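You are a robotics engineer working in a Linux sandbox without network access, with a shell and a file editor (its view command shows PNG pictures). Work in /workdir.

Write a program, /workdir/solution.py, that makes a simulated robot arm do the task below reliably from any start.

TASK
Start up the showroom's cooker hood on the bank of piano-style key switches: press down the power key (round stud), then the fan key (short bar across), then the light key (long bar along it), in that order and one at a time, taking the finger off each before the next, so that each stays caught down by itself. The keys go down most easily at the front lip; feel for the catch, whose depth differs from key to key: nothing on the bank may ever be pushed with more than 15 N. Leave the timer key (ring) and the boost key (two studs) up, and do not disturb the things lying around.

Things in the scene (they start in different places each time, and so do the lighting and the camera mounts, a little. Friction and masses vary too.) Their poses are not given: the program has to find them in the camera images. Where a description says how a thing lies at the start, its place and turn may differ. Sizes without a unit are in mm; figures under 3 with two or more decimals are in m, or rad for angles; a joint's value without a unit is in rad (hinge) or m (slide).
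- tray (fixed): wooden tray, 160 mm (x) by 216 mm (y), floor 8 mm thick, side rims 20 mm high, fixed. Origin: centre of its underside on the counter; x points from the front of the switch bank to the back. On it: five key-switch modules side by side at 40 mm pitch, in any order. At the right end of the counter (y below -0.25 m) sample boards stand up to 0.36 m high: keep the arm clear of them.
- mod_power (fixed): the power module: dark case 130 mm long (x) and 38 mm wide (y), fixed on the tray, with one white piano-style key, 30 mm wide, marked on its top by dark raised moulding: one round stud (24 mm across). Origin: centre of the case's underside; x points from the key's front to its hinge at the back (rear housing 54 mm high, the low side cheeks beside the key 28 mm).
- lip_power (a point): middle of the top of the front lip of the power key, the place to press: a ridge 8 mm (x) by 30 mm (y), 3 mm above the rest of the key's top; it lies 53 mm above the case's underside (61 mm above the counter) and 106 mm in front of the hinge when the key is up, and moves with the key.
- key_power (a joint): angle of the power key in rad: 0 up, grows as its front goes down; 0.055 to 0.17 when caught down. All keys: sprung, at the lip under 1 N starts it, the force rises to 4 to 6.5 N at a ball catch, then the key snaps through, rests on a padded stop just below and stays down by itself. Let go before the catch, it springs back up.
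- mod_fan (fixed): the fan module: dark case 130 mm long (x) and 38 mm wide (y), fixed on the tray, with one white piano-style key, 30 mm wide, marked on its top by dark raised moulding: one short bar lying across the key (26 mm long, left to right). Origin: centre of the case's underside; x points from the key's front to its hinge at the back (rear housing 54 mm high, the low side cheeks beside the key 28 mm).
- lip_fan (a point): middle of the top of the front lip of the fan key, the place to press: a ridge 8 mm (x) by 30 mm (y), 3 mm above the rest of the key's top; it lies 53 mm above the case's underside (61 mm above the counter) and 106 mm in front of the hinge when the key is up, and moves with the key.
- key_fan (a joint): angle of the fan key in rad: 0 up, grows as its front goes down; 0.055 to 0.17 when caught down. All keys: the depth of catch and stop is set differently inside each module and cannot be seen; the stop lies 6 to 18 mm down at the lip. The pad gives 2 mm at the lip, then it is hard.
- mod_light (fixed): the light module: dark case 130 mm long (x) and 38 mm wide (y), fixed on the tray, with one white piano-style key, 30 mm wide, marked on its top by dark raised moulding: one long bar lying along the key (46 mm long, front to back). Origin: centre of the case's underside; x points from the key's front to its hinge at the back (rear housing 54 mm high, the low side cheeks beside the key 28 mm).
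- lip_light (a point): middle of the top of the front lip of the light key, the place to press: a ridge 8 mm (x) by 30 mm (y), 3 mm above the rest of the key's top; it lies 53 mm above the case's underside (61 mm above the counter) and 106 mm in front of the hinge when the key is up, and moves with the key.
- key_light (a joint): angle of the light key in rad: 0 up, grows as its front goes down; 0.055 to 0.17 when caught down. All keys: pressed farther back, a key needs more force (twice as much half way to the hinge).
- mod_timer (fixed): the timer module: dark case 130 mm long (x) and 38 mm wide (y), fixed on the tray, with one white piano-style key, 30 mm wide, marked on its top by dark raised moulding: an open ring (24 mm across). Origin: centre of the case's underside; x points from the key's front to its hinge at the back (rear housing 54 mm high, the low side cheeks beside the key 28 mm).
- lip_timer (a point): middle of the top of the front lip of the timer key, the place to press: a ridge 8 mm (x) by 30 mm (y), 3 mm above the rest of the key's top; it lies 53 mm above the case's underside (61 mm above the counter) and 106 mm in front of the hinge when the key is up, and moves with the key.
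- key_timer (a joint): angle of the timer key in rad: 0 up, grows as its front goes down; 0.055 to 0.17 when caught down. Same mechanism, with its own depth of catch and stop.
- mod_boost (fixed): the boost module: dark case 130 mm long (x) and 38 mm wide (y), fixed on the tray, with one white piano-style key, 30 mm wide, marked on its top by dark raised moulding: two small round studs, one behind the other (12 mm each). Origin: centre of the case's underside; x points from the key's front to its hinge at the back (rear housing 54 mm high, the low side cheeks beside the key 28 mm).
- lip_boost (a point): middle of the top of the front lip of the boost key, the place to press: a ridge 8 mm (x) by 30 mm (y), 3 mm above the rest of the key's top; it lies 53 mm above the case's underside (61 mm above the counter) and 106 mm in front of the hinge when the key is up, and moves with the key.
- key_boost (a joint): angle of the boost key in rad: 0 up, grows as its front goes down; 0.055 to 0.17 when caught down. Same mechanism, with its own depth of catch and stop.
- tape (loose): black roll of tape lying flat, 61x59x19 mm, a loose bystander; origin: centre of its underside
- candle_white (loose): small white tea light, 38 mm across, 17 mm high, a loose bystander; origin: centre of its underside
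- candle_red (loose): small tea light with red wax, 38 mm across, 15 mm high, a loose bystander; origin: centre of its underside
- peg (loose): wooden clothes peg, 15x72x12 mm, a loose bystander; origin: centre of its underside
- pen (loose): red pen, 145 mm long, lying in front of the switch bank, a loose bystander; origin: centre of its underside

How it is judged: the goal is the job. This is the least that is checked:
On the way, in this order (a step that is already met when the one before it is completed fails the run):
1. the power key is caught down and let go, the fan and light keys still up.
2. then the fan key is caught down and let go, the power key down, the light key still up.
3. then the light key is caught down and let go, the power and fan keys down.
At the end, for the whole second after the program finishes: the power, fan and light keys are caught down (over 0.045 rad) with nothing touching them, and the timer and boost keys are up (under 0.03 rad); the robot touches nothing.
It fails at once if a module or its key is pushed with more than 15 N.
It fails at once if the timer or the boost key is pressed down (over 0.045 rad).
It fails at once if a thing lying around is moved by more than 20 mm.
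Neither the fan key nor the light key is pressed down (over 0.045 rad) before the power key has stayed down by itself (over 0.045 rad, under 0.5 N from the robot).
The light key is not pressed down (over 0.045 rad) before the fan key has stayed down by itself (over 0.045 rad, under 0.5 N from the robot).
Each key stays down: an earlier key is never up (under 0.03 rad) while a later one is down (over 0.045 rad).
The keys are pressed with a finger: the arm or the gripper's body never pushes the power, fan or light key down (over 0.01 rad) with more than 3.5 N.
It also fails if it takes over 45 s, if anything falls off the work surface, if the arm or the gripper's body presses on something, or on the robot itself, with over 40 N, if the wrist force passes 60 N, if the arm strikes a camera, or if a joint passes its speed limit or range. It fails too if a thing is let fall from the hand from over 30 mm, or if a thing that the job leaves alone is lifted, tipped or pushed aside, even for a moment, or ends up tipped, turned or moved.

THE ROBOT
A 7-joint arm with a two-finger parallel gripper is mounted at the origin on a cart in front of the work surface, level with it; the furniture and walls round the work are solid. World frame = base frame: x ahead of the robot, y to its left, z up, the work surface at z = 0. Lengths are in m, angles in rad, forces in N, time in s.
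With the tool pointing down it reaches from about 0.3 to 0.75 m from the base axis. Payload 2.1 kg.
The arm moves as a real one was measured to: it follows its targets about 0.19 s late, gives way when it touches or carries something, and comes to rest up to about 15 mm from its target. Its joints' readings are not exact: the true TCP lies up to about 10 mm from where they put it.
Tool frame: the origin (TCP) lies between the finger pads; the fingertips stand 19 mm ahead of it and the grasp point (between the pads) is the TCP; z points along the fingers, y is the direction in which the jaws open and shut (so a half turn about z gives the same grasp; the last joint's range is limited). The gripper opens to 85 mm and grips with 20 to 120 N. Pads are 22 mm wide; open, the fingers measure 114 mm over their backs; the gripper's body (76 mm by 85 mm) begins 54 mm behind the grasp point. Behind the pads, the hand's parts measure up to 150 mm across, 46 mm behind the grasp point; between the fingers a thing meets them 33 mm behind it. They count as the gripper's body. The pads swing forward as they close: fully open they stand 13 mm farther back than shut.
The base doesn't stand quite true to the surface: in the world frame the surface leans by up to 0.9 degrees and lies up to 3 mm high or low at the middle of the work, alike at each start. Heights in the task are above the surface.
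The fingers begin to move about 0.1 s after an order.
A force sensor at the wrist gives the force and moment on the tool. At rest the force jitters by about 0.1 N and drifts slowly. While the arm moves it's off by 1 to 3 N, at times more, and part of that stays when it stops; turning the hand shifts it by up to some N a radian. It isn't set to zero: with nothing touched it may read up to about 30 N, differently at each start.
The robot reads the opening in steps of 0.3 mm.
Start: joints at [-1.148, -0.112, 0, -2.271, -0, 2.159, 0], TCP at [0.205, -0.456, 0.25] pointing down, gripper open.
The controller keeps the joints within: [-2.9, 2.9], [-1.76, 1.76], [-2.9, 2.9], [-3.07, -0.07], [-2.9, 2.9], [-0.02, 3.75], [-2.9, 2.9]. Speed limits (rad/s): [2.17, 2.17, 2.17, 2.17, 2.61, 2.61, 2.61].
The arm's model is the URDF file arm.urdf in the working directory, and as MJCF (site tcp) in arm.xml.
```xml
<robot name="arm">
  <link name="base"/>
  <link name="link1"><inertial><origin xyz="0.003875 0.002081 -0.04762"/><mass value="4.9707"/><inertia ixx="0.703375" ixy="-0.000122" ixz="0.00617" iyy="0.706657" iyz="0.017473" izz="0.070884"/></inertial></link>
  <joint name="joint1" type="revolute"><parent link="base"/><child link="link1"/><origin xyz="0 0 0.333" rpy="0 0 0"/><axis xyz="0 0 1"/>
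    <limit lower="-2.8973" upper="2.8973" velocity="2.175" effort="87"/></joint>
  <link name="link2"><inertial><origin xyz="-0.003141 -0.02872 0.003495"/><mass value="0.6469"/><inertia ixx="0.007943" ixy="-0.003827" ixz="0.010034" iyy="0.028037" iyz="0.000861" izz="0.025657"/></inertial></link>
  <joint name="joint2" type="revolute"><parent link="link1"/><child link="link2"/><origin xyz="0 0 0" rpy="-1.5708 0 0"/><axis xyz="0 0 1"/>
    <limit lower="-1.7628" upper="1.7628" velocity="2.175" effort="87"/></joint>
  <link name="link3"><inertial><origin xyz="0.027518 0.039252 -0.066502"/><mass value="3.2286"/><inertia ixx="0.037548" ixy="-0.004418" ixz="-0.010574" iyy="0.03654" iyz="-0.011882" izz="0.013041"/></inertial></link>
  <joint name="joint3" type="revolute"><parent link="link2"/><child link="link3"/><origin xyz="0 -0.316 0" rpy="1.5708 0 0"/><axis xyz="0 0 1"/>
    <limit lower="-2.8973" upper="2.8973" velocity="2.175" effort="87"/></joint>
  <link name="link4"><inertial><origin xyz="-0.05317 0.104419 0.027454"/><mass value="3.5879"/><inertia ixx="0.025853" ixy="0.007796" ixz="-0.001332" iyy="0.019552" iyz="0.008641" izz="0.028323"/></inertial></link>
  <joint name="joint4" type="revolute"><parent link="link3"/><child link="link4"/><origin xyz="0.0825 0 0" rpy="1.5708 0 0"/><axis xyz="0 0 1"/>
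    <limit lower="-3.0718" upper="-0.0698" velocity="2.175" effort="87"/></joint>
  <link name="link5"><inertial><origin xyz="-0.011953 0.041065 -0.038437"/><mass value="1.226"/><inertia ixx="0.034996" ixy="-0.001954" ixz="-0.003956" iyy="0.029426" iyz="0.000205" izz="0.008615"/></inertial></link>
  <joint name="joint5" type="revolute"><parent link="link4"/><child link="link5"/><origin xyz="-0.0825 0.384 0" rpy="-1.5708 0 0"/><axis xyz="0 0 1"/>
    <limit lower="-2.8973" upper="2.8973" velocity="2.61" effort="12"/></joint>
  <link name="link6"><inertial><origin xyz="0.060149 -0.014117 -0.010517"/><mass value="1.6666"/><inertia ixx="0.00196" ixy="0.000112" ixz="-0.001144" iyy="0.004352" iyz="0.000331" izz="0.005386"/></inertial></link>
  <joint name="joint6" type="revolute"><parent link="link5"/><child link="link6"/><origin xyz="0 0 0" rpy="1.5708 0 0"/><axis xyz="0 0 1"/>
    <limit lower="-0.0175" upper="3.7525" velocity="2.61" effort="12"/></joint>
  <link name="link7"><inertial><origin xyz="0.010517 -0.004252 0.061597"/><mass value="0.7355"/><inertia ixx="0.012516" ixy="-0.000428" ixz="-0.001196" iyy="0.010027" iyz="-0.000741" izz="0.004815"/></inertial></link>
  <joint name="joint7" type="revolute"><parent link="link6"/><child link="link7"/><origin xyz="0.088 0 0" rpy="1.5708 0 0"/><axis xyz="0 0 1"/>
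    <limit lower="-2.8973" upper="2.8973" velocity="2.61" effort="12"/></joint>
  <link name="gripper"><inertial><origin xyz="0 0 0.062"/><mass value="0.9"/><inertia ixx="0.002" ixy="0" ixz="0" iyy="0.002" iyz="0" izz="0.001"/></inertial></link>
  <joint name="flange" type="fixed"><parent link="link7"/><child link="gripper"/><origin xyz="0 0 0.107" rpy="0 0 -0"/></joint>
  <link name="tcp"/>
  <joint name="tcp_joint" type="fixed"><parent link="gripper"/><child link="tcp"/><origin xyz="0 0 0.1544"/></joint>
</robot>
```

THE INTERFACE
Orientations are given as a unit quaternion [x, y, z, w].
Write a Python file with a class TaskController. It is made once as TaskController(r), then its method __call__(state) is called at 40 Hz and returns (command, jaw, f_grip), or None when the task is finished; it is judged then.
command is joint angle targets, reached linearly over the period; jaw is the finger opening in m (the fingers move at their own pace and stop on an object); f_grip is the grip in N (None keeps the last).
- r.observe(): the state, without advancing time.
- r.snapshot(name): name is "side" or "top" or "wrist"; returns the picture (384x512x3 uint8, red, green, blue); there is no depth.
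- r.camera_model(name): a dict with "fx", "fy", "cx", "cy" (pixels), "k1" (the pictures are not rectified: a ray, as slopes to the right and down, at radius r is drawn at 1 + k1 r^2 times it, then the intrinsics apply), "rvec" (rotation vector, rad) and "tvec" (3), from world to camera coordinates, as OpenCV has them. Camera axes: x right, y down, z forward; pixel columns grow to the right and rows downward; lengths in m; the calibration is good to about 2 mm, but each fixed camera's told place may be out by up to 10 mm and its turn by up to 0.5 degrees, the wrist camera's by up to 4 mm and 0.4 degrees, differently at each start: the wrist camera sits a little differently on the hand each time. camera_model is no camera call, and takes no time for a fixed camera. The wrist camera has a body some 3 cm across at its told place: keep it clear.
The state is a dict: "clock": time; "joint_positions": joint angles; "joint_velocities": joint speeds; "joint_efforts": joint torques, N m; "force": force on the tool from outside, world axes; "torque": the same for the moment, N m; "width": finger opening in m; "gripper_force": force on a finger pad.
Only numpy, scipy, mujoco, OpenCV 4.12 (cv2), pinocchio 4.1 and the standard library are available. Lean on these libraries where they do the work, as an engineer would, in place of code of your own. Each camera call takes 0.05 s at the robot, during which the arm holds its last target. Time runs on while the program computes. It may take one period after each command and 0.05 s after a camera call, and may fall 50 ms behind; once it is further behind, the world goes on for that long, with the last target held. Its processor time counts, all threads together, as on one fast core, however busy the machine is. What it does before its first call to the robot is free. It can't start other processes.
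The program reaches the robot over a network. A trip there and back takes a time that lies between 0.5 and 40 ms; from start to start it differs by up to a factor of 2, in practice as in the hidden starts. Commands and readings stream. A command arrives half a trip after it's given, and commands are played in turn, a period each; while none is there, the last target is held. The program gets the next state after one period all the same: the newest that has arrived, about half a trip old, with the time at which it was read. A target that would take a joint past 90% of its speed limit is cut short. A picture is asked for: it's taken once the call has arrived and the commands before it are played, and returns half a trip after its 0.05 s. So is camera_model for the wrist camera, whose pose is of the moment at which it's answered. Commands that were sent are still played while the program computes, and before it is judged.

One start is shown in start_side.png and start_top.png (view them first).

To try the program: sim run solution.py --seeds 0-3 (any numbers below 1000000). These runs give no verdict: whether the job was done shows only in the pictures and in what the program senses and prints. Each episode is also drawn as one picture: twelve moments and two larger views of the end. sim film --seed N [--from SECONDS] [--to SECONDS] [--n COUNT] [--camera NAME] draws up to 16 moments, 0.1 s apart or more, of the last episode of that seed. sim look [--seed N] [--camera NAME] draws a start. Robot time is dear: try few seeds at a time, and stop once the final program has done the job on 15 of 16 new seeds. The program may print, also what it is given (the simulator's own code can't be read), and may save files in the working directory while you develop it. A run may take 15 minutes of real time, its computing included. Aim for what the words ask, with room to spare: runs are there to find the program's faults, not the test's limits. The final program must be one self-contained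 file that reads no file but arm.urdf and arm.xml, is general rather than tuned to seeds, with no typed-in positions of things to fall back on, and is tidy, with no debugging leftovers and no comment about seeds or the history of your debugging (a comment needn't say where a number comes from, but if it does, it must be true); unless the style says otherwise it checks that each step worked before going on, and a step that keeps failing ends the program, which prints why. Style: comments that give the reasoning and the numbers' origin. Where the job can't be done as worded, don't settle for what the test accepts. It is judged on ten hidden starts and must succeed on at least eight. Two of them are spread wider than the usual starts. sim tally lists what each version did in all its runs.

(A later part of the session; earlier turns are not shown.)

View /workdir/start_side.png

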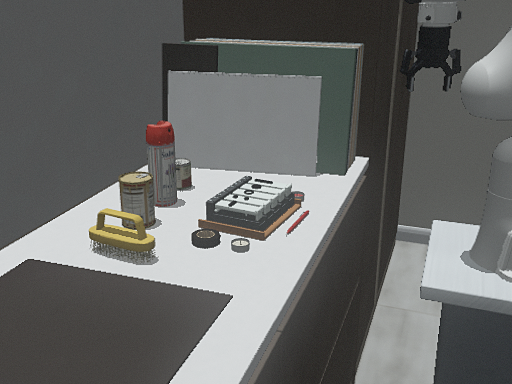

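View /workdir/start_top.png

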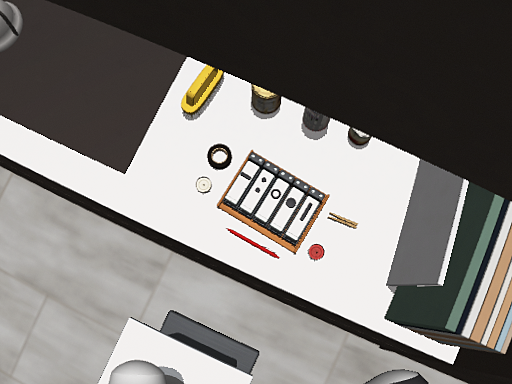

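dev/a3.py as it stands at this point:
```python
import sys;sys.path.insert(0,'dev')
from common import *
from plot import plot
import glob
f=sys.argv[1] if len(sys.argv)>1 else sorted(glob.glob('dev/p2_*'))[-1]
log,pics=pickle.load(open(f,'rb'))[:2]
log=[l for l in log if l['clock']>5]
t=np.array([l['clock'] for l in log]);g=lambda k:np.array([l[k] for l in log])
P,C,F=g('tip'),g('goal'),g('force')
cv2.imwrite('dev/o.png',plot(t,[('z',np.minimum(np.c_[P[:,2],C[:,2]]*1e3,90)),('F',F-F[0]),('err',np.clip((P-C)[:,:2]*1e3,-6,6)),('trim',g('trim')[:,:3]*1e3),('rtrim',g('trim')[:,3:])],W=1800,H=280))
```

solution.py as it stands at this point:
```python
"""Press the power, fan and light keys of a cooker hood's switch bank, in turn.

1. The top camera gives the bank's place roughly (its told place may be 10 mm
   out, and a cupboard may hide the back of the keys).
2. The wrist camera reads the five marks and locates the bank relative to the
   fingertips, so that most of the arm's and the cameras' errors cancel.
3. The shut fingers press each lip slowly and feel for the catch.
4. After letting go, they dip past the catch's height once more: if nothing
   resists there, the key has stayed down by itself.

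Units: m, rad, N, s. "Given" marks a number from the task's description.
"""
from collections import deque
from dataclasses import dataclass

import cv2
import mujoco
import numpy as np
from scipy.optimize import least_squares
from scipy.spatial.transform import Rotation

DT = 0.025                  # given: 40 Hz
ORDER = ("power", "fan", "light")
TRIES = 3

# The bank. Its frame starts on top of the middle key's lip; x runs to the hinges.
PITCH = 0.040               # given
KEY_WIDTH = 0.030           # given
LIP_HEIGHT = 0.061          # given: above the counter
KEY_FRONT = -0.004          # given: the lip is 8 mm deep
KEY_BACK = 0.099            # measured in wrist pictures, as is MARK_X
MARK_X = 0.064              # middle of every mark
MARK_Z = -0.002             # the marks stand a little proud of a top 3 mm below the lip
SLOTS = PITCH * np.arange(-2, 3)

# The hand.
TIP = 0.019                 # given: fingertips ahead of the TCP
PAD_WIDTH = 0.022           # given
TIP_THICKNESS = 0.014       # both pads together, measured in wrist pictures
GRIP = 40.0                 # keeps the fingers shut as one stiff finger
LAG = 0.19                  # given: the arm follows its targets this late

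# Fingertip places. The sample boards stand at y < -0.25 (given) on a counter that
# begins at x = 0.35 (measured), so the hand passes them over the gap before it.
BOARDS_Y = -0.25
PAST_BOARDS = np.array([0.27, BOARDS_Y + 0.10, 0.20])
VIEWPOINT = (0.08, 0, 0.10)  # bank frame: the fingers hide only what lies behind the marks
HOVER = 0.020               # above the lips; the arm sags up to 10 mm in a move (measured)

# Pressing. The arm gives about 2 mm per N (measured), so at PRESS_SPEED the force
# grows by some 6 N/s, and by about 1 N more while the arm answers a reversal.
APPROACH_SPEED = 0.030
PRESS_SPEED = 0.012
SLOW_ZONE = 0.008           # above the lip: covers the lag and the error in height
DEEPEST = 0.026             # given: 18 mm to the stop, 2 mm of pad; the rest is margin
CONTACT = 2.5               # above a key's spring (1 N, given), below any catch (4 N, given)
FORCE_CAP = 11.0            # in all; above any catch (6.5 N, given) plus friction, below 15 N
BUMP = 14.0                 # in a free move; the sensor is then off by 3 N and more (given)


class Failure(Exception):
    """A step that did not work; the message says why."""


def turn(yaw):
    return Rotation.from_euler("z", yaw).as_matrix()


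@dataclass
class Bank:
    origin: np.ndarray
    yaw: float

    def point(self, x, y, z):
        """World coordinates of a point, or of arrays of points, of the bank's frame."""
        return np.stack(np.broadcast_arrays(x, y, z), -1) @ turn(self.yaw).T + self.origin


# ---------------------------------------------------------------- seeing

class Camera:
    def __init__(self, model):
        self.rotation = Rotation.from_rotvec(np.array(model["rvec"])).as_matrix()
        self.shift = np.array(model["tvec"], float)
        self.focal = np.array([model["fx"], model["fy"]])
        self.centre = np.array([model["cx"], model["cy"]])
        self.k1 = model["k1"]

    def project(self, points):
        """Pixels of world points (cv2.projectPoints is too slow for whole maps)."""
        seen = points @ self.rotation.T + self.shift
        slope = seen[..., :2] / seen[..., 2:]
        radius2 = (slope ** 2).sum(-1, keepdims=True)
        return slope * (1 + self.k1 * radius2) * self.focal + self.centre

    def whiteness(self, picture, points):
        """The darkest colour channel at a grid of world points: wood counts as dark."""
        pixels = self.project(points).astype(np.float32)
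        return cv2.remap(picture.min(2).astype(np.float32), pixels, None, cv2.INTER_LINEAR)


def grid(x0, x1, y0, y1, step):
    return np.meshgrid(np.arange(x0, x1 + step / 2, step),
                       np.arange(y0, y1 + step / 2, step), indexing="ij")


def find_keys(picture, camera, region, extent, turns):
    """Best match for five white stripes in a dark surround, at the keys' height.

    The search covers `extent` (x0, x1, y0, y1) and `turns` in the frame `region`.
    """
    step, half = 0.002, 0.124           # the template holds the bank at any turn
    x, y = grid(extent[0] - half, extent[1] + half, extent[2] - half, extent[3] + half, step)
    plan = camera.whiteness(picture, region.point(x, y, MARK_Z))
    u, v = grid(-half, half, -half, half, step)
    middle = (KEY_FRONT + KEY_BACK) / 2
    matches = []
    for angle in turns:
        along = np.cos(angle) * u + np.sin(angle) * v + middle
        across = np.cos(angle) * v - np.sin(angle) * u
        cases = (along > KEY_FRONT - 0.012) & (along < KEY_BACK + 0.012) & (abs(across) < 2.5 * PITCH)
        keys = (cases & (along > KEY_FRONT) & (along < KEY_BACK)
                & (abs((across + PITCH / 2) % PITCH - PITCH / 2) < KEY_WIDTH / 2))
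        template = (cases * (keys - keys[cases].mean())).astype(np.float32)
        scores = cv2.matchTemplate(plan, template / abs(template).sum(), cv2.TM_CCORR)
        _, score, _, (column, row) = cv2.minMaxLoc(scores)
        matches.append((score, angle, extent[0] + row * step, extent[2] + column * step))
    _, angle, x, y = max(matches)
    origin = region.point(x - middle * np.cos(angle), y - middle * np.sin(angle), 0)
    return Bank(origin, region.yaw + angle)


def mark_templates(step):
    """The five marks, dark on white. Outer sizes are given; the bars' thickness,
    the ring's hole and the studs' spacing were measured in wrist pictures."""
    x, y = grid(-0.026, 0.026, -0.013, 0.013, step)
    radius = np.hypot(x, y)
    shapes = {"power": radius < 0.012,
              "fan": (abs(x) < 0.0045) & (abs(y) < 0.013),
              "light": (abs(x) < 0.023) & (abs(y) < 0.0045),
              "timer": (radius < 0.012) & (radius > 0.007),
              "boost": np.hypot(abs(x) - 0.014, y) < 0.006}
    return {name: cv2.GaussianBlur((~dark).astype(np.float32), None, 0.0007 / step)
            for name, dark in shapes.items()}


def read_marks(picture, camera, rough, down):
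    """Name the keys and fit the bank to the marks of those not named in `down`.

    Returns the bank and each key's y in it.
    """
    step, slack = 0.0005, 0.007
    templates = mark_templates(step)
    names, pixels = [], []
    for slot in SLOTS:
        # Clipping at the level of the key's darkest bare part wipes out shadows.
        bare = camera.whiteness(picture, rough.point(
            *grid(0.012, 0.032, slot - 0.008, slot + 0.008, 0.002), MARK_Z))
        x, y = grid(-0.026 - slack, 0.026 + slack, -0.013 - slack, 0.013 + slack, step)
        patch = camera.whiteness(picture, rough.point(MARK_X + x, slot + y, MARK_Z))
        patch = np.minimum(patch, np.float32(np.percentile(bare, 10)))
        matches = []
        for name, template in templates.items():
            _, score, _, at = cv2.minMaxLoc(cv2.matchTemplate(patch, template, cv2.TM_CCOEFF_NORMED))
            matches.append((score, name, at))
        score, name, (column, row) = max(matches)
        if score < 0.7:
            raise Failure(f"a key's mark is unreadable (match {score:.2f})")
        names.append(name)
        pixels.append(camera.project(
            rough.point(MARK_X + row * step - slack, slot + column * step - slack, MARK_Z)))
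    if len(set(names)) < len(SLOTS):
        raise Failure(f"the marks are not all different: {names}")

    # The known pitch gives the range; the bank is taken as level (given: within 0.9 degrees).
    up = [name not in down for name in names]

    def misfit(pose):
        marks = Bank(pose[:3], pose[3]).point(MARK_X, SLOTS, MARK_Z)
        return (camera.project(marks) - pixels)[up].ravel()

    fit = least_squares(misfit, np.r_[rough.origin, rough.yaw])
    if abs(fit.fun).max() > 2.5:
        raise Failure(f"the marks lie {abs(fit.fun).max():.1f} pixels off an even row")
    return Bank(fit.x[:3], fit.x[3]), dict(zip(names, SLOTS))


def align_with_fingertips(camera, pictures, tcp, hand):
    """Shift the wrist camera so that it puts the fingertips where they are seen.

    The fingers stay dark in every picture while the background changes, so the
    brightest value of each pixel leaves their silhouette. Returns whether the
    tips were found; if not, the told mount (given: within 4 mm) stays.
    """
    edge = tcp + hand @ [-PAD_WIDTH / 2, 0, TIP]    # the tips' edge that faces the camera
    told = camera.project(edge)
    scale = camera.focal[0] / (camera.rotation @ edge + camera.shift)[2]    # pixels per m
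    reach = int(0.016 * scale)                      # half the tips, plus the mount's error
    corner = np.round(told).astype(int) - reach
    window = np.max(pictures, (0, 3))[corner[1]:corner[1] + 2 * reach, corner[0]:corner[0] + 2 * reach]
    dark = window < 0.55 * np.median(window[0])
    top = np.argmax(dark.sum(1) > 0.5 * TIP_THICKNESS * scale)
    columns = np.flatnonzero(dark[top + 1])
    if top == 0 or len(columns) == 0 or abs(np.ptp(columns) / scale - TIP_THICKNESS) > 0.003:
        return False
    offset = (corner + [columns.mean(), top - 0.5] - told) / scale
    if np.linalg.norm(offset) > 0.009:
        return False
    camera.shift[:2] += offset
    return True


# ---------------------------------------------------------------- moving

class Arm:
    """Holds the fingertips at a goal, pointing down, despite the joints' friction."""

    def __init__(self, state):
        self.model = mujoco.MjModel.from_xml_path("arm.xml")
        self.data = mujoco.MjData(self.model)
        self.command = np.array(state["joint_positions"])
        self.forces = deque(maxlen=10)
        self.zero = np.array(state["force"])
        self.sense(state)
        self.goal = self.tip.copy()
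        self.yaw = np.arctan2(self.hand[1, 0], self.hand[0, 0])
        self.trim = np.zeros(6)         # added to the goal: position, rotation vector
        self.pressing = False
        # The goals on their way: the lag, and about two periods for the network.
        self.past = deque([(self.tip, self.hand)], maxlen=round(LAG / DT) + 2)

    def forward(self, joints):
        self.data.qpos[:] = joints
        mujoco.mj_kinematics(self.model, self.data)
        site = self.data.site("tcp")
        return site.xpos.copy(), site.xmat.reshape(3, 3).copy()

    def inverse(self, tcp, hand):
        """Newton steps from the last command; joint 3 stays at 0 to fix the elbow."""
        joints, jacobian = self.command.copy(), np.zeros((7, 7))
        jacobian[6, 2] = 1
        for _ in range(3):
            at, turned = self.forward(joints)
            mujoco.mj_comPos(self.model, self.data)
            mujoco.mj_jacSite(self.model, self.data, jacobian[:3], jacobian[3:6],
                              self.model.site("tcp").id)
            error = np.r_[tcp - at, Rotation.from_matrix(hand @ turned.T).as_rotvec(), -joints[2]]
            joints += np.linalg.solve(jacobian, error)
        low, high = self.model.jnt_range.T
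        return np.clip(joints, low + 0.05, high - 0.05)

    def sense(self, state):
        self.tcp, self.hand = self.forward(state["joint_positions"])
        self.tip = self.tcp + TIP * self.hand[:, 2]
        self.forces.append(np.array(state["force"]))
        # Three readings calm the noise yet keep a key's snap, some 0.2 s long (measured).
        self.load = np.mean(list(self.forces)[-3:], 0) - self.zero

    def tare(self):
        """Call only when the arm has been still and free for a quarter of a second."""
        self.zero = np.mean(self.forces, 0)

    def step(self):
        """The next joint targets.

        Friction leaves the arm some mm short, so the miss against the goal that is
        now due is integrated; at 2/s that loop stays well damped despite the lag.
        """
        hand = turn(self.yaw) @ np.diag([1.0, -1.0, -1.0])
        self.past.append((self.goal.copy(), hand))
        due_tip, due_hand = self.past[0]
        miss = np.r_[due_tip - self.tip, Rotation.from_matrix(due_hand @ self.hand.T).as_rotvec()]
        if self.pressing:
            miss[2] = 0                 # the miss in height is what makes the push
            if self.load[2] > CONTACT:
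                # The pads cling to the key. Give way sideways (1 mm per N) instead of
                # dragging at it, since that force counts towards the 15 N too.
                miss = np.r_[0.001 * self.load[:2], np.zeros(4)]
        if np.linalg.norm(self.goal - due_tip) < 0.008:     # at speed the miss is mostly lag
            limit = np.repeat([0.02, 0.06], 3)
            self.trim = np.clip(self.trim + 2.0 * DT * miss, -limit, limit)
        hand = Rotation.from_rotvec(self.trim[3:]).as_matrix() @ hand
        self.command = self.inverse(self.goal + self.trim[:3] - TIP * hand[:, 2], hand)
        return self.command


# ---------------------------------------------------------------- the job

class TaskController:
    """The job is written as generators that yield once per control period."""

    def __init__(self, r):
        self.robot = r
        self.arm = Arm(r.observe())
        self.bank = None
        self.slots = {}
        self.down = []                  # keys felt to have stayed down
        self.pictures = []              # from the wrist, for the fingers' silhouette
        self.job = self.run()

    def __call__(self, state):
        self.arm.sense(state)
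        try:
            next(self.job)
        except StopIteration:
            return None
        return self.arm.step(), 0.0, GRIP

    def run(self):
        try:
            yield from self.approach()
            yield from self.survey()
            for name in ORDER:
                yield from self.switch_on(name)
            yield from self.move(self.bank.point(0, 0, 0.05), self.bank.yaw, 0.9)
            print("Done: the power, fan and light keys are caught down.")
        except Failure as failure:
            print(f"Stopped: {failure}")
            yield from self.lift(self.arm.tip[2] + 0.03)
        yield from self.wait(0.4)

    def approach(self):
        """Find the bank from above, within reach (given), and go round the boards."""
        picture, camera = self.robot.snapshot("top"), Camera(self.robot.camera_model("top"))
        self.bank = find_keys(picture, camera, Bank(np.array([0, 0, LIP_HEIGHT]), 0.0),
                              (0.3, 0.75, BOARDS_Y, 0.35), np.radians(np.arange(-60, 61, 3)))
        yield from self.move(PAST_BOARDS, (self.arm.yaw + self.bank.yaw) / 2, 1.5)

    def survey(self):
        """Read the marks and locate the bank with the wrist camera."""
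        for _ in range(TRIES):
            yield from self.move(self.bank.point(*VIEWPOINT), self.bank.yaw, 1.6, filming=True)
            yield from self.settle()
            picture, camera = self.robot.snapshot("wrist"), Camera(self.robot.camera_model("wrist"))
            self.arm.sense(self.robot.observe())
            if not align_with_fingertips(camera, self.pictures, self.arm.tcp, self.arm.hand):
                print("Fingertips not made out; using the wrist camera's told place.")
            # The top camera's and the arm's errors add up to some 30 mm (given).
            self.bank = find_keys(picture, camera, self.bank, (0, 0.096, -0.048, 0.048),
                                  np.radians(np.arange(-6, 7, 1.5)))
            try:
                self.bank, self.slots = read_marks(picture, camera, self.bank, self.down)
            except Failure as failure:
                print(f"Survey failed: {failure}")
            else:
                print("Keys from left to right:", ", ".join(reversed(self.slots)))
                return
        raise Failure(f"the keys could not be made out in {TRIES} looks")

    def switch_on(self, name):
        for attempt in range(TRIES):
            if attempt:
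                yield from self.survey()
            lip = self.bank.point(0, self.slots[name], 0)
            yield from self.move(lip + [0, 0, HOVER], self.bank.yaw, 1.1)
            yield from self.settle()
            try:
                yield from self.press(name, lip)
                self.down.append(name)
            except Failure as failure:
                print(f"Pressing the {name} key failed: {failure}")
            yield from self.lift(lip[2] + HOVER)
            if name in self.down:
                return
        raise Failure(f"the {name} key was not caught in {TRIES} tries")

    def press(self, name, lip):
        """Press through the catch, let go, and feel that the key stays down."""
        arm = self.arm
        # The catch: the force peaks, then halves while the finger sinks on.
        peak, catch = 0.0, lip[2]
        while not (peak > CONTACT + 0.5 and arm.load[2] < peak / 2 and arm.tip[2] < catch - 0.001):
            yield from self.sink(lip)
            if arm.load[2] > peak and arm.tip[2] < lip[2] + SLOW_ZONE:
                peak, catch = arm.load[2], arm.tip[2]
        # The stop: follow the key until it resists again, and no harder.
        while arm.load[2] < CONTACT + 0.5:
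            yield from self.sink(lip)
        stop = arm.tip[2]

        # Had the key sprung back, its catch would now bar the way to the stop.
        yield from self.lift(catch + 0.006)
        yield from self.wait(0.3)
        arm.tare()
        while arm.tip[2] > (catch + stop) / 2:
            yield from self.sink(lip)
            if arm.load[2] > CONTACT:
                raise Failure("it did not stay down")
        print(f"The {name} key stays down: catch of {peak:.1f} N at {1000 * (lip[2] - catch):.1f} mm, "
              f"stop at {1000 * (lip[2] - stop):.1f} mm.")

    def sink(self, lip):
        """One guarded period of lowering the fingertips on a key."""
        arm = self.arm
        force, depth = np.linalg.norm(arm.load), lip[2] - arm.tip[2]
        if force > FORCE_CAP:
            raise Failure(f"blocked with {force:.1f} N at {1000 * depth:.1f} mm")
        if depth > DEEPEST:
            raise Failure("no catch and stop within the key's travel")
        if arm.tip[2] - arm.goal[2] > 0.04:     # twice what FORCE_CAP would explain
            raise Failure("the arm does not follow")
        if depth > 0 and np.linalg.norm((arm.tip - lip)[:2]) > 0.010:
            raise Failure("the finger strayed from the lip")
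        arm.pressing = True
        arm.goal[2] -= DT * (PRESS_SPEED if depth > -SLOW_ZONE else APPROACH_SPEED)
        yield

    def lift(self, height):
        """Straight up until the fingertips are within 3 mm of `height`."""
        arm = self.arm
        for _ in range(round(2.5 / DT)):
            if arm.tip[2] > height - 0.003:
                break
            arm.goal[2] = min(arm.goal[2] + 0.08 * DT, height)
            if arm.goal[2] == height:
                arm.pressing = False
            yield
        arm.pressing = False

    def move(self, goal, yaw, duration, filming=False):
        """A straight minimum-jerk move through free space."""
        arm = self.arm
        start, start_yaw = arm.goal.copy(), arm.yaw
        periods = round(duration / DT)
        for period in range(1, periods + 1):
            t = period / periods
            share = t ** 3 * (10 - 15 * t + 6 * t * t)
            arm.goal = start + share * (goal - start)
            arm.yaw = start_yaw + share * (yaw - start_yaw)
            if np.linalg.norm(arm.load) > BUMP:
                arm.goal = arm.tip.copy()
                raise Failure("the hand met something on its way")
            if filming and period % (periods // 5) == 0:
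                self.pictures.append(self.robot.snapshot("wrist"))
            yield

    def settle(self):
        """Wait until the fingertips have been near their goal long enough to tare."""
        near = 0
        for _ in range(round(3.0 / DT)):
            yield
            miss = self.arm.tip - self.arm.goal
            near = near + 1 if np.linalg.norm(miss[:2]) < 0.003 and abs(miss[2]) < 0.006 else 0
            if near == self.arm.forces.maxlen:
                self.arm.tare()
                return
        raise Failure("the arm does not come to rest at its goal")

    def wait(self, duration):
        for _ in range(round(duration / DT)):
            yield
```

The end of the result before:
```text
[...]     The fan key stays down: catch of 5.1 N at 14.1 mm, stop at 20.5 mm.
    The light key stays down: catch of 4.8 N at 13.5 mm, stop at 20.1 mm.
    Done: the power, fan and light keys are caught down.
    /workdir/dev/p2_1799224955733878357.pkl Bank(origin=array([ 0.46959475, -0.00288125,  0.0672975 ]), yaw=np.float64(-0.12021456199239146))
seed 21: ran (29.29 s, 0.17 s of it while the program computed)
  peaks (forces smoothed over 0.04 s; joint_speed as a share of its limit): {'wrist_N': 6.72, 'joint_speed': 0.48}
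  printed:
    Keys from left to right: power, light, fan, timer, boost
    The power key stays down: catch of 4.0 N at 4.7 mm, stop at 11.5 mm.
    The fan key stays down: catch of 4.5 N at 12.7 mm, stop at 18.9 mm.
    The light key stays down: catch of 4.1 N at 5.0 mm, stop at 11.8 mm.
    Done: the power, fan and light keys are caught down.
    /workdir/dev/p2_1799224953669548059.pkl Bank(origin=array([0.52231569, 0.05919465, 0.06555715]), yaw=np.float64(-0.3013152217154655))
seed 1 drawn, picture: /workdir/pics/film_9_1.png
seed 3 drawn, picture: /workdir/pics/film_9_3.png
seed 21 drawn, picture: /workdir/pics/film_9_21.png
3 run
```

```bash
cd /workdir; python dev/a3.py dev/p2_1799224955733878357.pkl; python - <<'E'
import pickle,cv2,numpy as np
rows=[];last=[]
for f in ['1799224955234830446','1799224955733878357','1799224953669548059']:
    log,pics,*_=pickle.load(open(f'dev/p2_{f}.pkl','rb'))
    w=[p[1] for p in pics if p[0]=='wrist'][:-1]
    w=w+[np.max(w[:-1],0)]
    rows.append(np.hstack([cv2.resize(x[190:260,180:250,::-1],None,fx=3,fy=3) for x in w]))
    last.append(np.hstack([cv2.resize(p[1][90:290,70:437,::-1],(735,400),interpolation=cv2.INTER_CUBIC) for p in pics[-2:]]))
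cv2.imwrite('dev/o2.png',np.vstack(rows+last))
E
```

View /workdir/dev/o.png

View /workdir/dev/o2.png

View /workdir/pics/film_9_1.png

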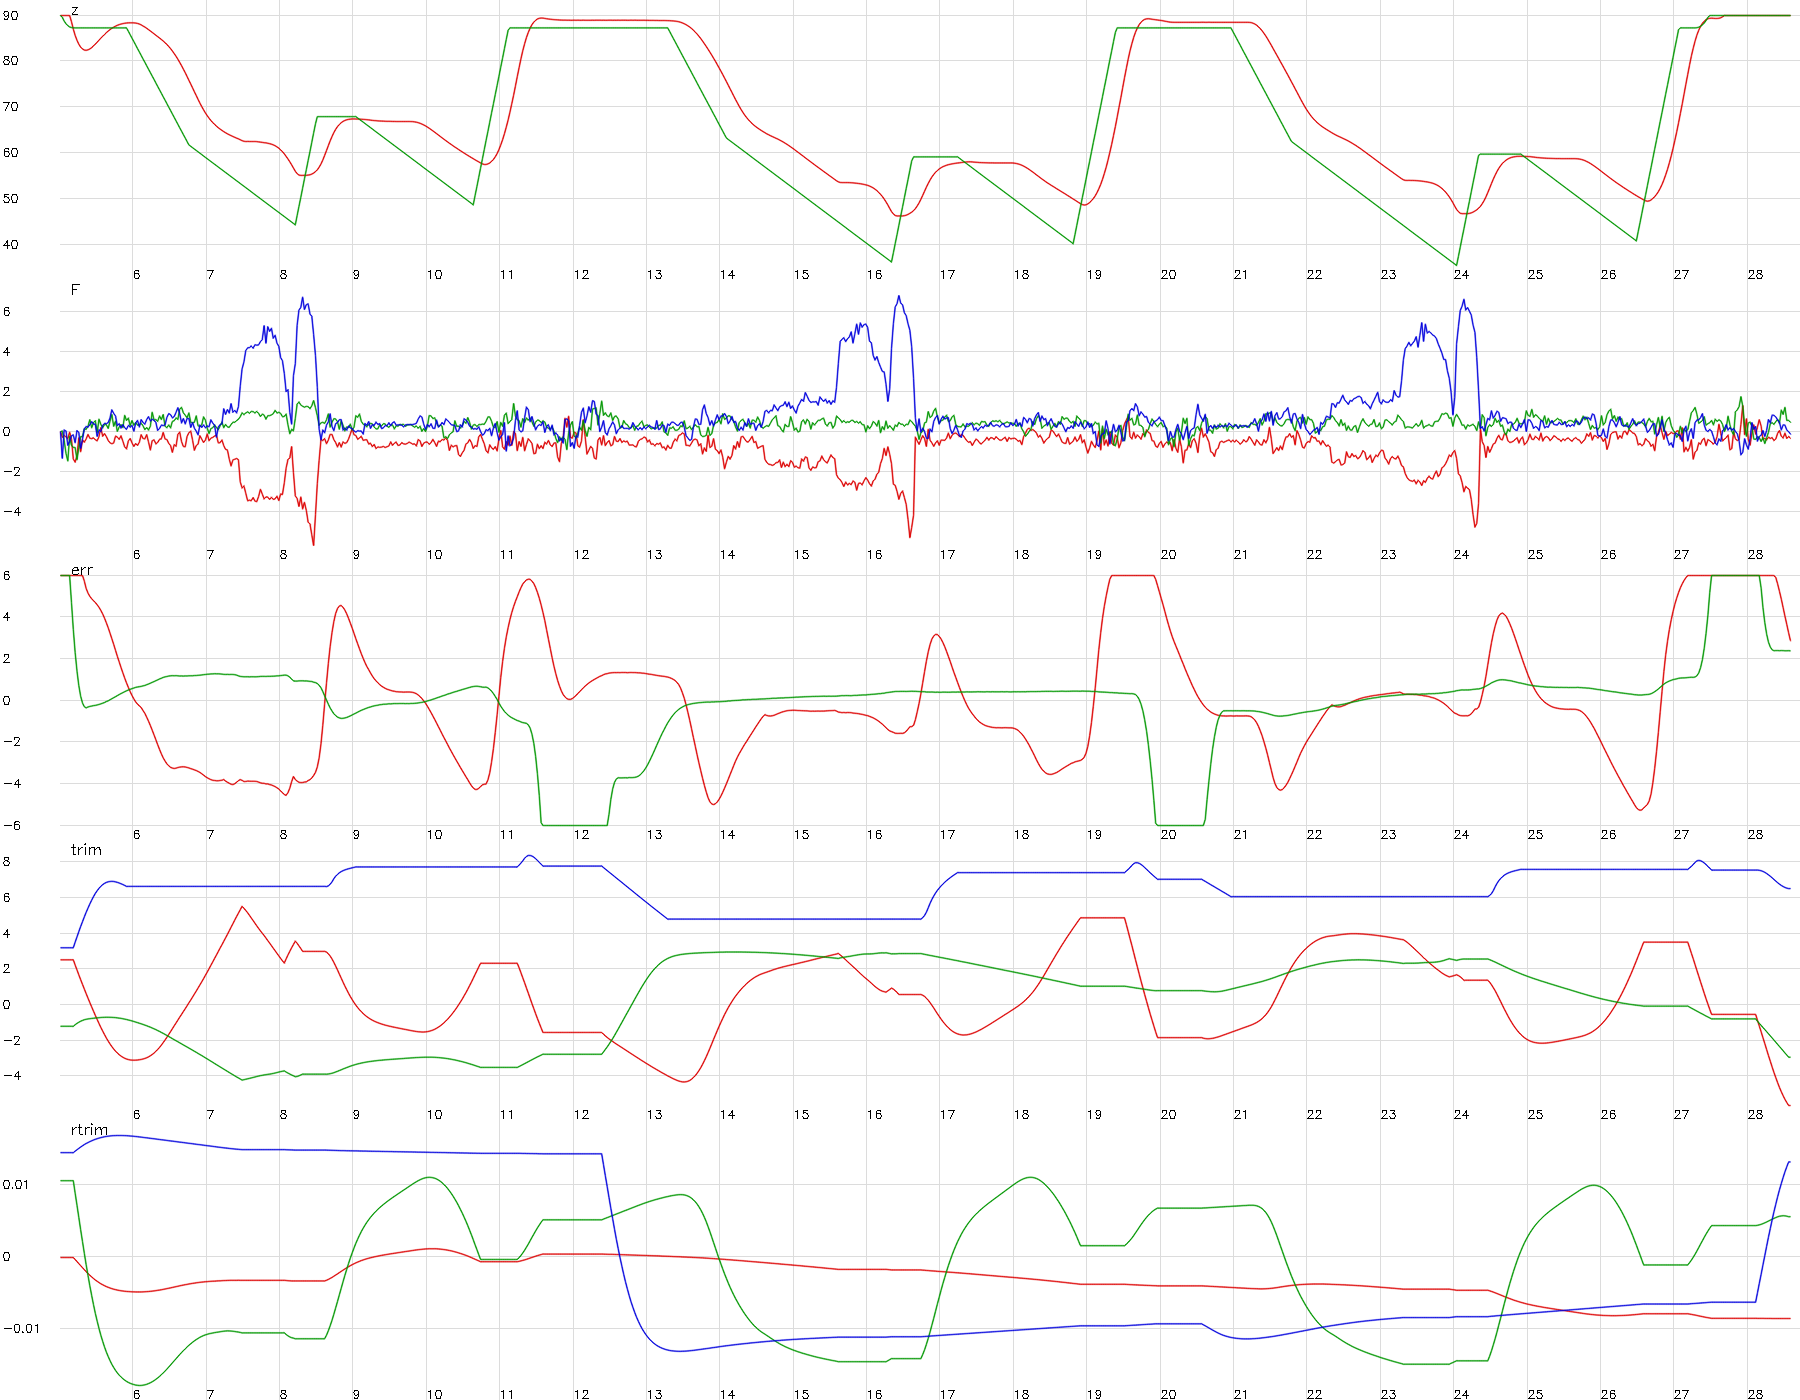

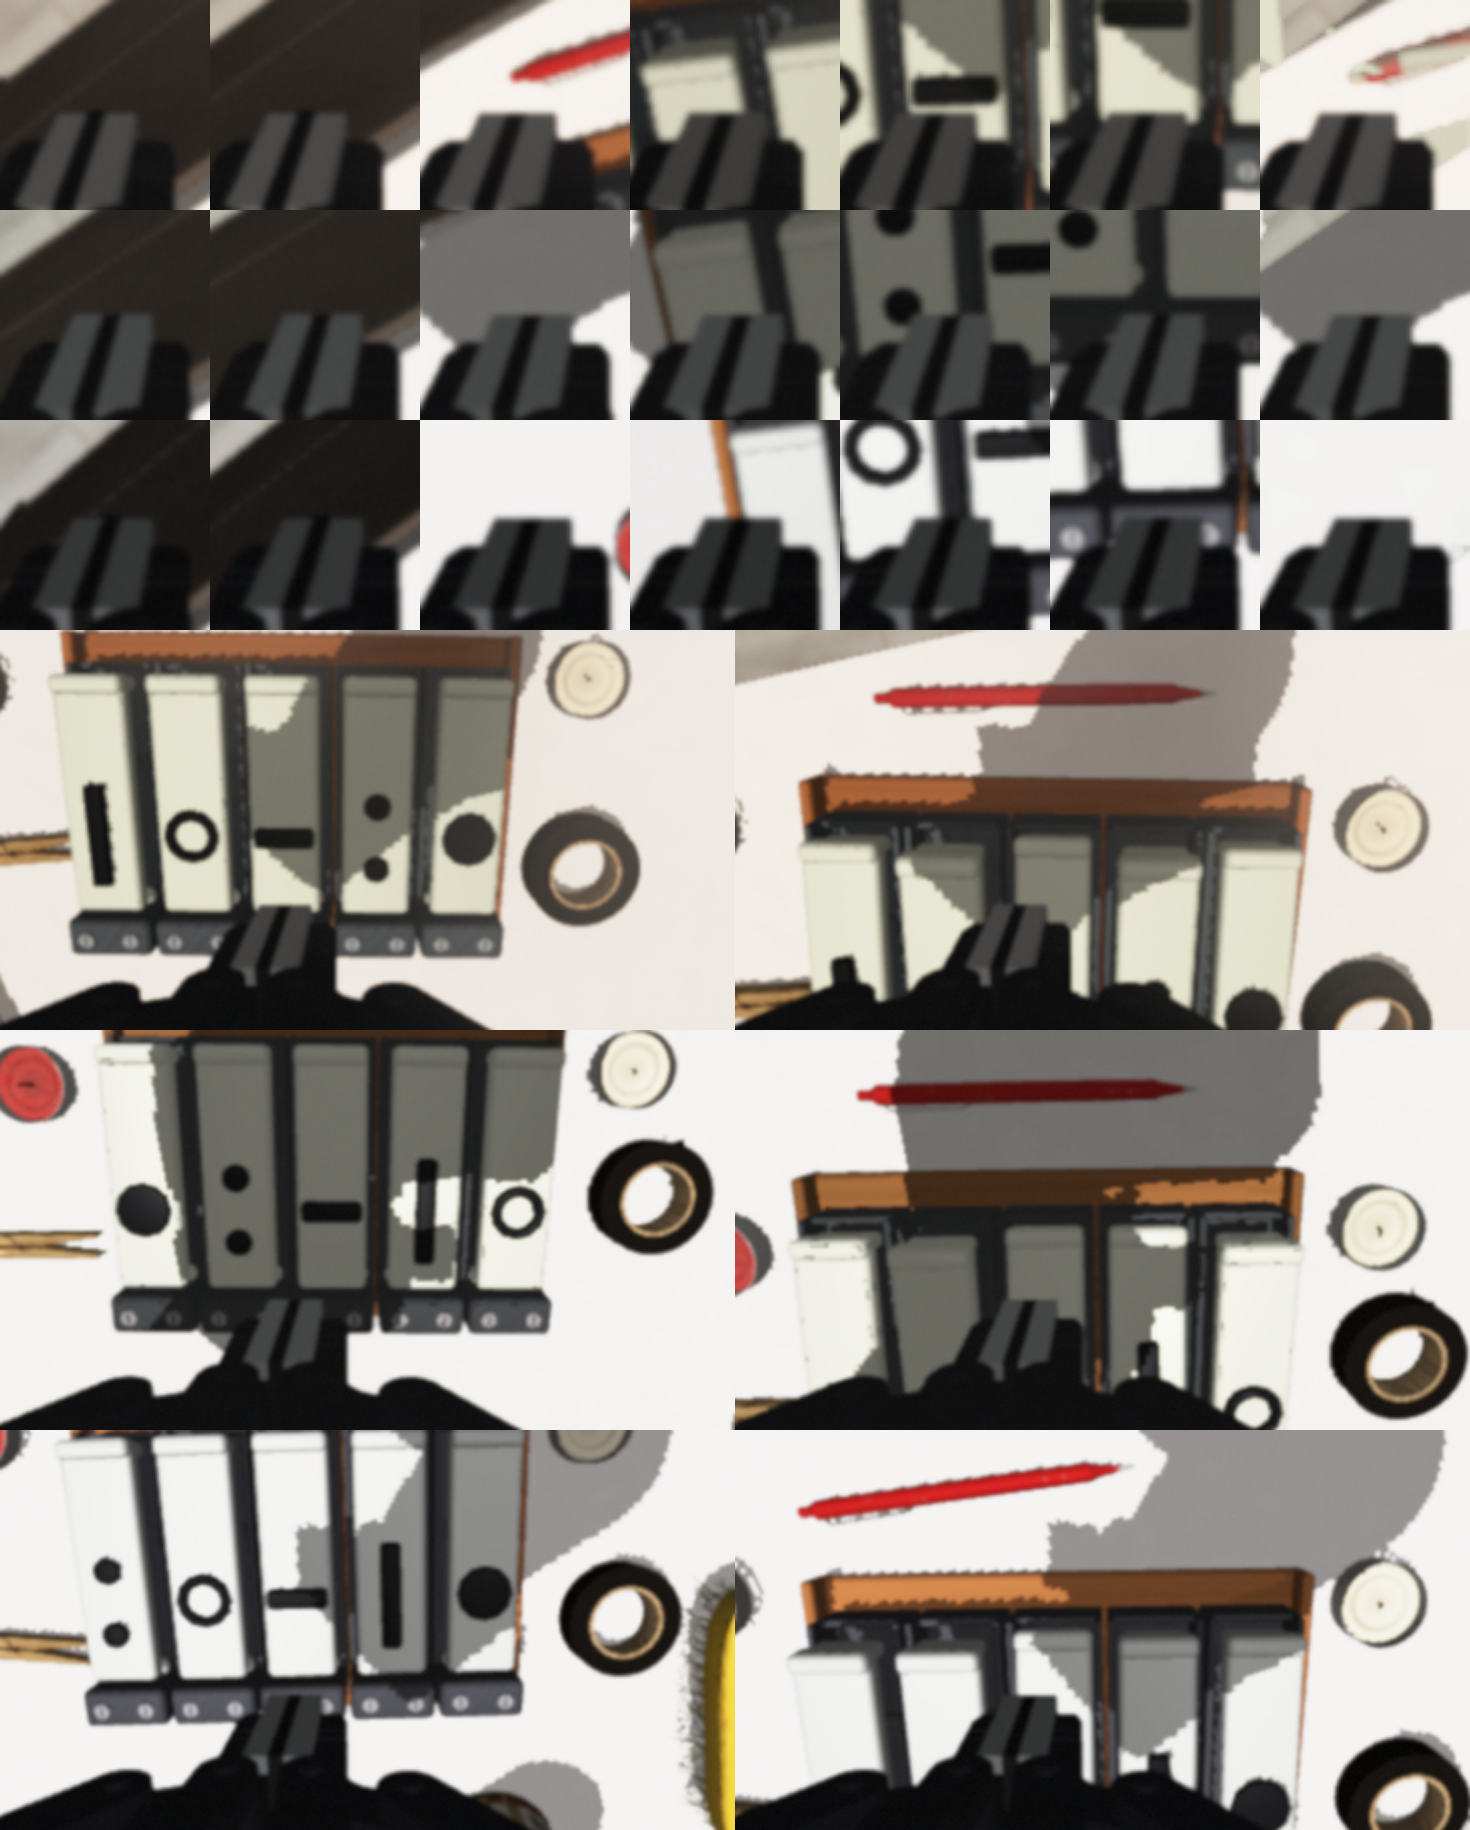

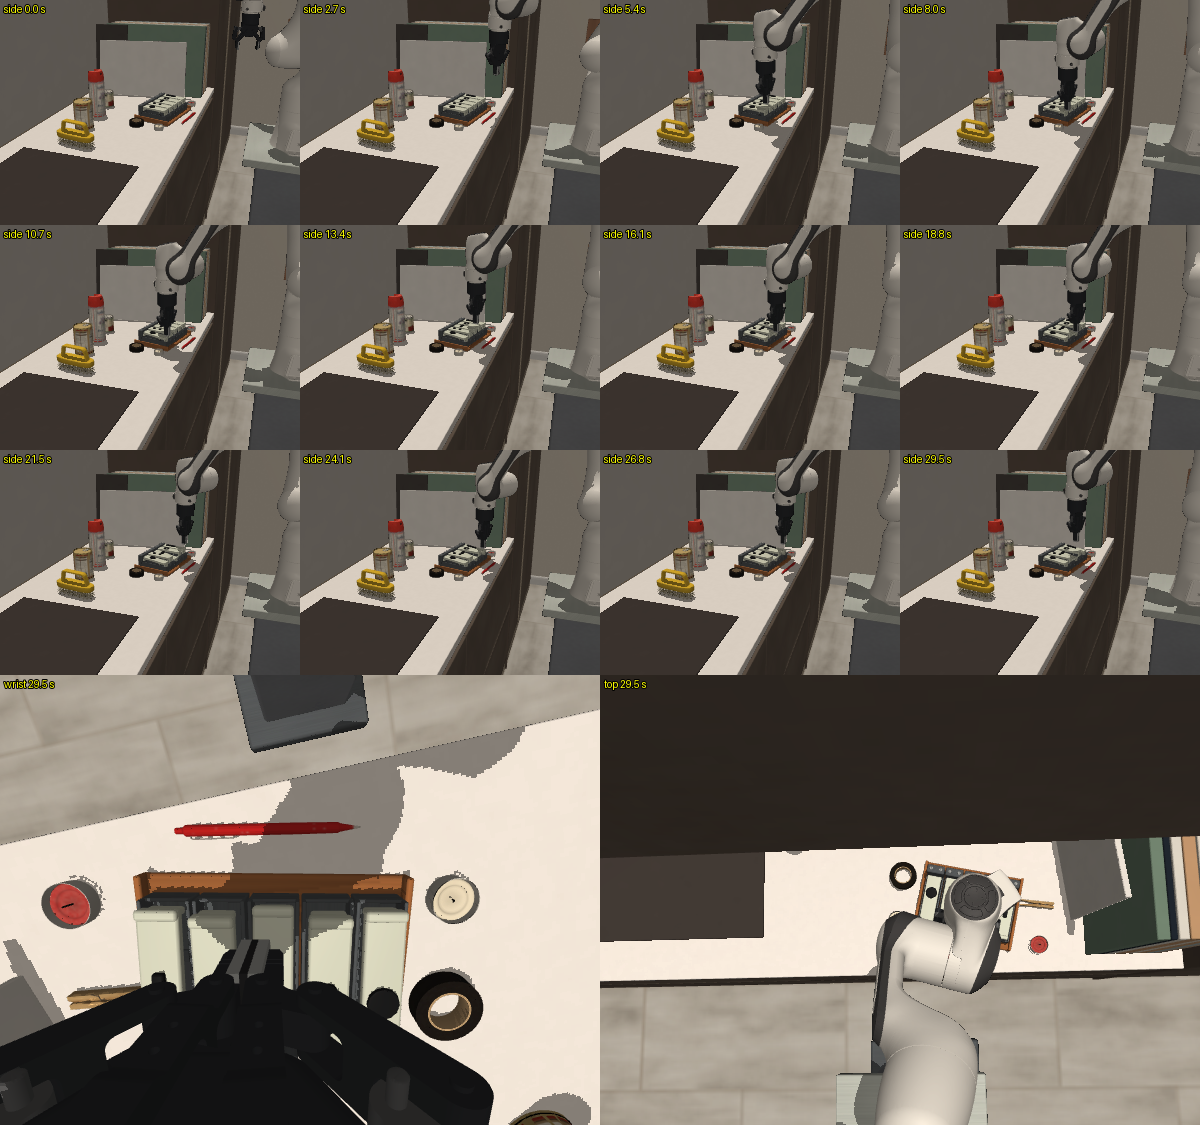

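```bash
cd /workdir; python - <<'E'
h=open('solution.py').read()
def rep(a,b):
    global h
    assert h.count(a)==1,a
    h=h.replace(a,b)
def between(a,b,new):
    global h
    i=h.index(a);j=h.index(b,i);h=h[:i]+new+h[j:]
rep('from collections import deque\n','from collections import deque\nfrom contextlib import suppress\n')
rep('''DEEPEST = 0.026             # given: 18 mm to the stop, 2 mm of pad; the rest is margin
''','''DEEPEST = 0.030             # 18 mm to the stop and 2 mm of pad (given), plus the error in height
AIM_BACK = 0.003            # on its way down the finger drifts up to 5 mm to the front (measured)
''')
rep('''FORCE_CAP = 11.0            # in all; above any catch (6.5 N, given) plus friction, below 15 N
''','''FIRM = 8.0                  # above any catch (6.5 N, given): only a stop pushes back this hard
FORCE_CAP = 11.5            # in all, sideways friction included; leaves room under the 15 N
''')
between('''        # Clipping at the level''','''        score, name, (column''','''        x, y = grid(-0.026 - slack, 0.026 + slack, -0.013 - slack, 0.013 + slack, step)
        patch = camera.whiteness(picture, rough.point(MARK_X + x, slot + y, MARK_Z))
        # Clipping just under the shaded white wipes out the arm's shadow. How deep
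        # that shadow is changes with the lighting, so several levels are tried.
        matches = []
        for level in np.percentile(patch, 90) * np.array([0.4, 0.6, 0.9]):
            clipped = np.minimum(patch, np.float32(level))
            for name, template in templates.items():
                score, at = best_match(clipped, template)
                matches.append((score, name, at))
''')
rep('''def find_keys(''','''def best_match(image, template):
    """The highest normalised correlation, and its (column, row)."""
    _, score, _, at = cv2.minMaxLoc(cv2.matchTemplate(image, template, cv2.TM_CCOEFF_NORMED))
    return score, at


def find_keys(''')
between('''    reach = int(0.016''','''    camera.shift[:2] += offset''','''    # The template: the last 4 mm of the pads, dark, in a light border of 2 mm.
    half, border, slack = (round(size * scale) for size in (TIP_THICKNESS / 2, 0.002, 0.007))
    template = np.ones((3 * border, 2 * (half + border)), np.float32)
    template[border:, border:-border] = 0
    left, top = np.round(told).astype(int) - [half + border + slack, border + slack]
    height, width = np.add(template.shape, 2 * slack)
    window = np.array(pictures)[:, top:top + height, left:left + width].max((0, 3))
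    score, at = best_match(np.log1p(window.astype(np.float32)), template)
    if score < 0.6:
        return False
    seen = np.add([left + half + border, top + border], at) - 0.5
    offset = (seen - told) / scale
''')
rep('''            yield from self.lift(self.arm.tip[2] + 0.03)
''','''            with suppress(Failure):
                yield from self.lift(self.arm.tip[2] + 0.03)
''')
rep("self.bank.point(0, self.slots[name], 0)","self.bank.point(AIM_BACK, self.slots[name], 0)")
between('''    def press(self''','''    def sink(self''','''    def press(self, name, lip):
        """Press the key down, let go, and feel that it stays down."""
        arm = self.arm
        catch = yield from self.push_through(lip)
        stop = arm.tip[2]
        if catch is None:
            # The key was down already, or its snap went unfelt.
            if lip[2] - stop < 0.005:   # given: no stop lies less than 6 mm down
                raise Failure("what is under the finger does not go down")
            catch, felt = stop + 0.008, "no snap felt"      # measured from a squeezed pad
        else:
            felt = f"catch at {1000 * (lip[2] - catch):.1f} mm"

        # Had the key sprung back, its catch would now bar the way to the stop.
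        yield from self.lift(catch + 0.006)
        yield from self.wait(0.3)
        arm.tare()
        while arm.tip[2] > (catch + stop) / 2:
            yield from self.sink(lip)
            if arm.load[2] > CONTACT:
                raise Failure("it did not stay down")
        print(f"The {name} key stays down: {felt}, stop at {1000 * (lip[2] - stop):.1f} mm.")

    def push_through(self, lip):
        """Sink until the key is on its stop. Returns the catch's height, if it was felt.

        The force peaks at the catch, falls while the key snaps on some 6 mm
        (measured), and rises again at the stop; the push ends at that rise.
        """
        arm = self.arm
        peak, catch, dip = 0.0, None, None
        while arm.load[2] < FIRM:
            yield from self.sink(lip)
            push, height = arm.load[2], arm.tip[2]
            if dip is not None:
                if push > max(dip + 1.5, CONTACT):
                    break
                dip = min(dip, push)
            elif push > max(peak, CONTACT) and height < lip[2] + SLOW_ZONE:
                peak, catch = push, height
            elif catch is not None and push < 0.7 * peak and height < catch - 0.0015:
                dip = push
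        return None if dip is None else catch

''')
rep('''        if depth > 0 and np.linalg.norm((arm.tip - lip)[:2]) > 0.010:
''','''        # Shut, the fingers are 28 mm thick (measured): 11 mm clear of the next keys.
        along, across, _ = abs((arm.tip - lip) @ turn(self.bank.yaw))
        if depth > 0 and (across > 0.008 or along > 0.012):
''')
rep('''            if arm.tip[2] > height - 0.003:
                break
''','''            if arm.tip[2] > height - 0.003:
                arm.pressing = False
                return
''')
rep('''            yield
        arm.pressing = False
''','''            yield
        raise Failure("the finger does not come up")
''')
rep("round(3.0 / DT)","round(4.0 / DT)")
rep("yet keep a key's snap, some 0.2 s long (measured).","yet keep a key's snap, 0.1 s or longer (measured).")
open('solution.py','w').write(h)
E
cat > dev/off.py <<'E'
import sys;sys.path.insert(0,'.')
import solution as S, numpy as np, cv2, pickle, glob
from scipy.spatial.transform import Rotation
np.set_printoptions(precision=1,suppress=True)
rng=np.random.default_rng(0)
bm=S.best_match; sc=[]
def spy(a,b):
    r=bm(a,b); sc.append(r[0]); return r
S.best_match=spy
Rtc=np.array([[0.,0.9651,0.2619],[-1,0.0002,-0.0006],[-0.0006,-0.2619,0.9651]]);ptc=np.array([-0.0663,-0.02024,-0.12365])
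for f in sorted(glob.glob('dev/p2_*')):
    d=pickle.load(open(f,'rb'))
    if len(d)<3: continue
    log,pics,o,yaw,slots=d
    w=[p for p in pics if p[0]=='wrist']; im,m=w[5][1:]
    cam=S.Camera(m); hand=cam.rotation.T@Rtc.T; tcp=-cam.rotation.T@cam.shift-hand@ptc
    sh=cam.shift.copy(); sc.clear(); ok=S.align_with_fingertips(cam,[p[1] for p in w[:5]],tcp,hand)
    print(f[-12:],'tips',ok,round(sc[0],2),(cam.shift-sh)*1e3)
    def go(im,b):
        b=S.find_keys(im,cam,b,(0,.096,-.048,.048),np.radians(np.arange(-6,7,1.5))); sc.clear()
        b,sl=S.read_marks(im,cam,b,[]); a=np.array(sc).reshape(5,3,5).max(1); a.sort(1)
        return b,sl,a[:,-1].min(),(a[:,-1]-a[:,-2]).min()
    b0,s0,lo,gap=go(im,S.Bank(np.r_[o[:2],.061],yaw)); print('   marks %.2f gap %.2f'%(lo,gap),(b0.origin-o)*1e3)
    E=[];bad=0;L=[]
    for i in range(12):
        n=cv2.GaussianBlur(rng.normal(size=im.shape[:2]),None,rng.uniform(6,25)); sh=cv2.GaussianBlur(np.where(n>0,rng.uniform(.4,.7),1),None,1)
        im2=np.clip(im*sh[...,None]*rng.uniform(.6,1.2)+rng.normal(size=im.shape)*3,0,255).astype('u1')
        try:
            b,sl,lo,gap=go(im2,S.Bank(np.r_[o[:2]+rng.uniform(-.03,.03,2),.061+rng.uniform(-.004,.012)],yaw+rng.uniform(-.07,.07)))
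            assert sl==s0; E.append(abs(b.origin-b0.origin)*1e3);L.append(lo)
        except S.Failure as e: bad+=1; print('     ',e)
    print('   stress: fail',bad,'maxerr',np.max(E,0),'minscore %.2f'%min(L))
E
python dev/off.py
```

```text
69548059.pkl tips True 0.86 [1. 1. 0.]
   marks 0.97 gap 0.25 [ 0.1  0.4 -0.3]
   stress: fail 0 maxerr [0.3 0.4 0.9] minscore 0.77
34830446.pkl tips True 0.86 [-1.6  3.6  0. ]
   marks 0.94 gap 0.25 [ 0.4  0.1 -0. ]
      a key's mark is unreadable (match 0.63)
      a key's mark is unreadable (match 0.65)
   stress: fail 2 maxerr [0.2 0.6 1. ] minscore 0.74
33878357.pkl tips True 0.69 [1. 2. 0.]
   marks 0.82 gap 0.16 [-2.2 -0.9 -0.3]
      a key's mark is unreadable (match 0.59)
      a key's mark is unreadable (match 0.45)
      a key's mark is unreadable (match 0.59)
      a key's mark is unreadable (match 0.61)
      a key's mark is unreadable (match 0.55)
      a key's mark is unreadable (match 0.54)
      a key's mark is unreadable (match 0.64)
   stress: fail 7 maxerr [0.2 0.3 0.4] minscore 0.73
```

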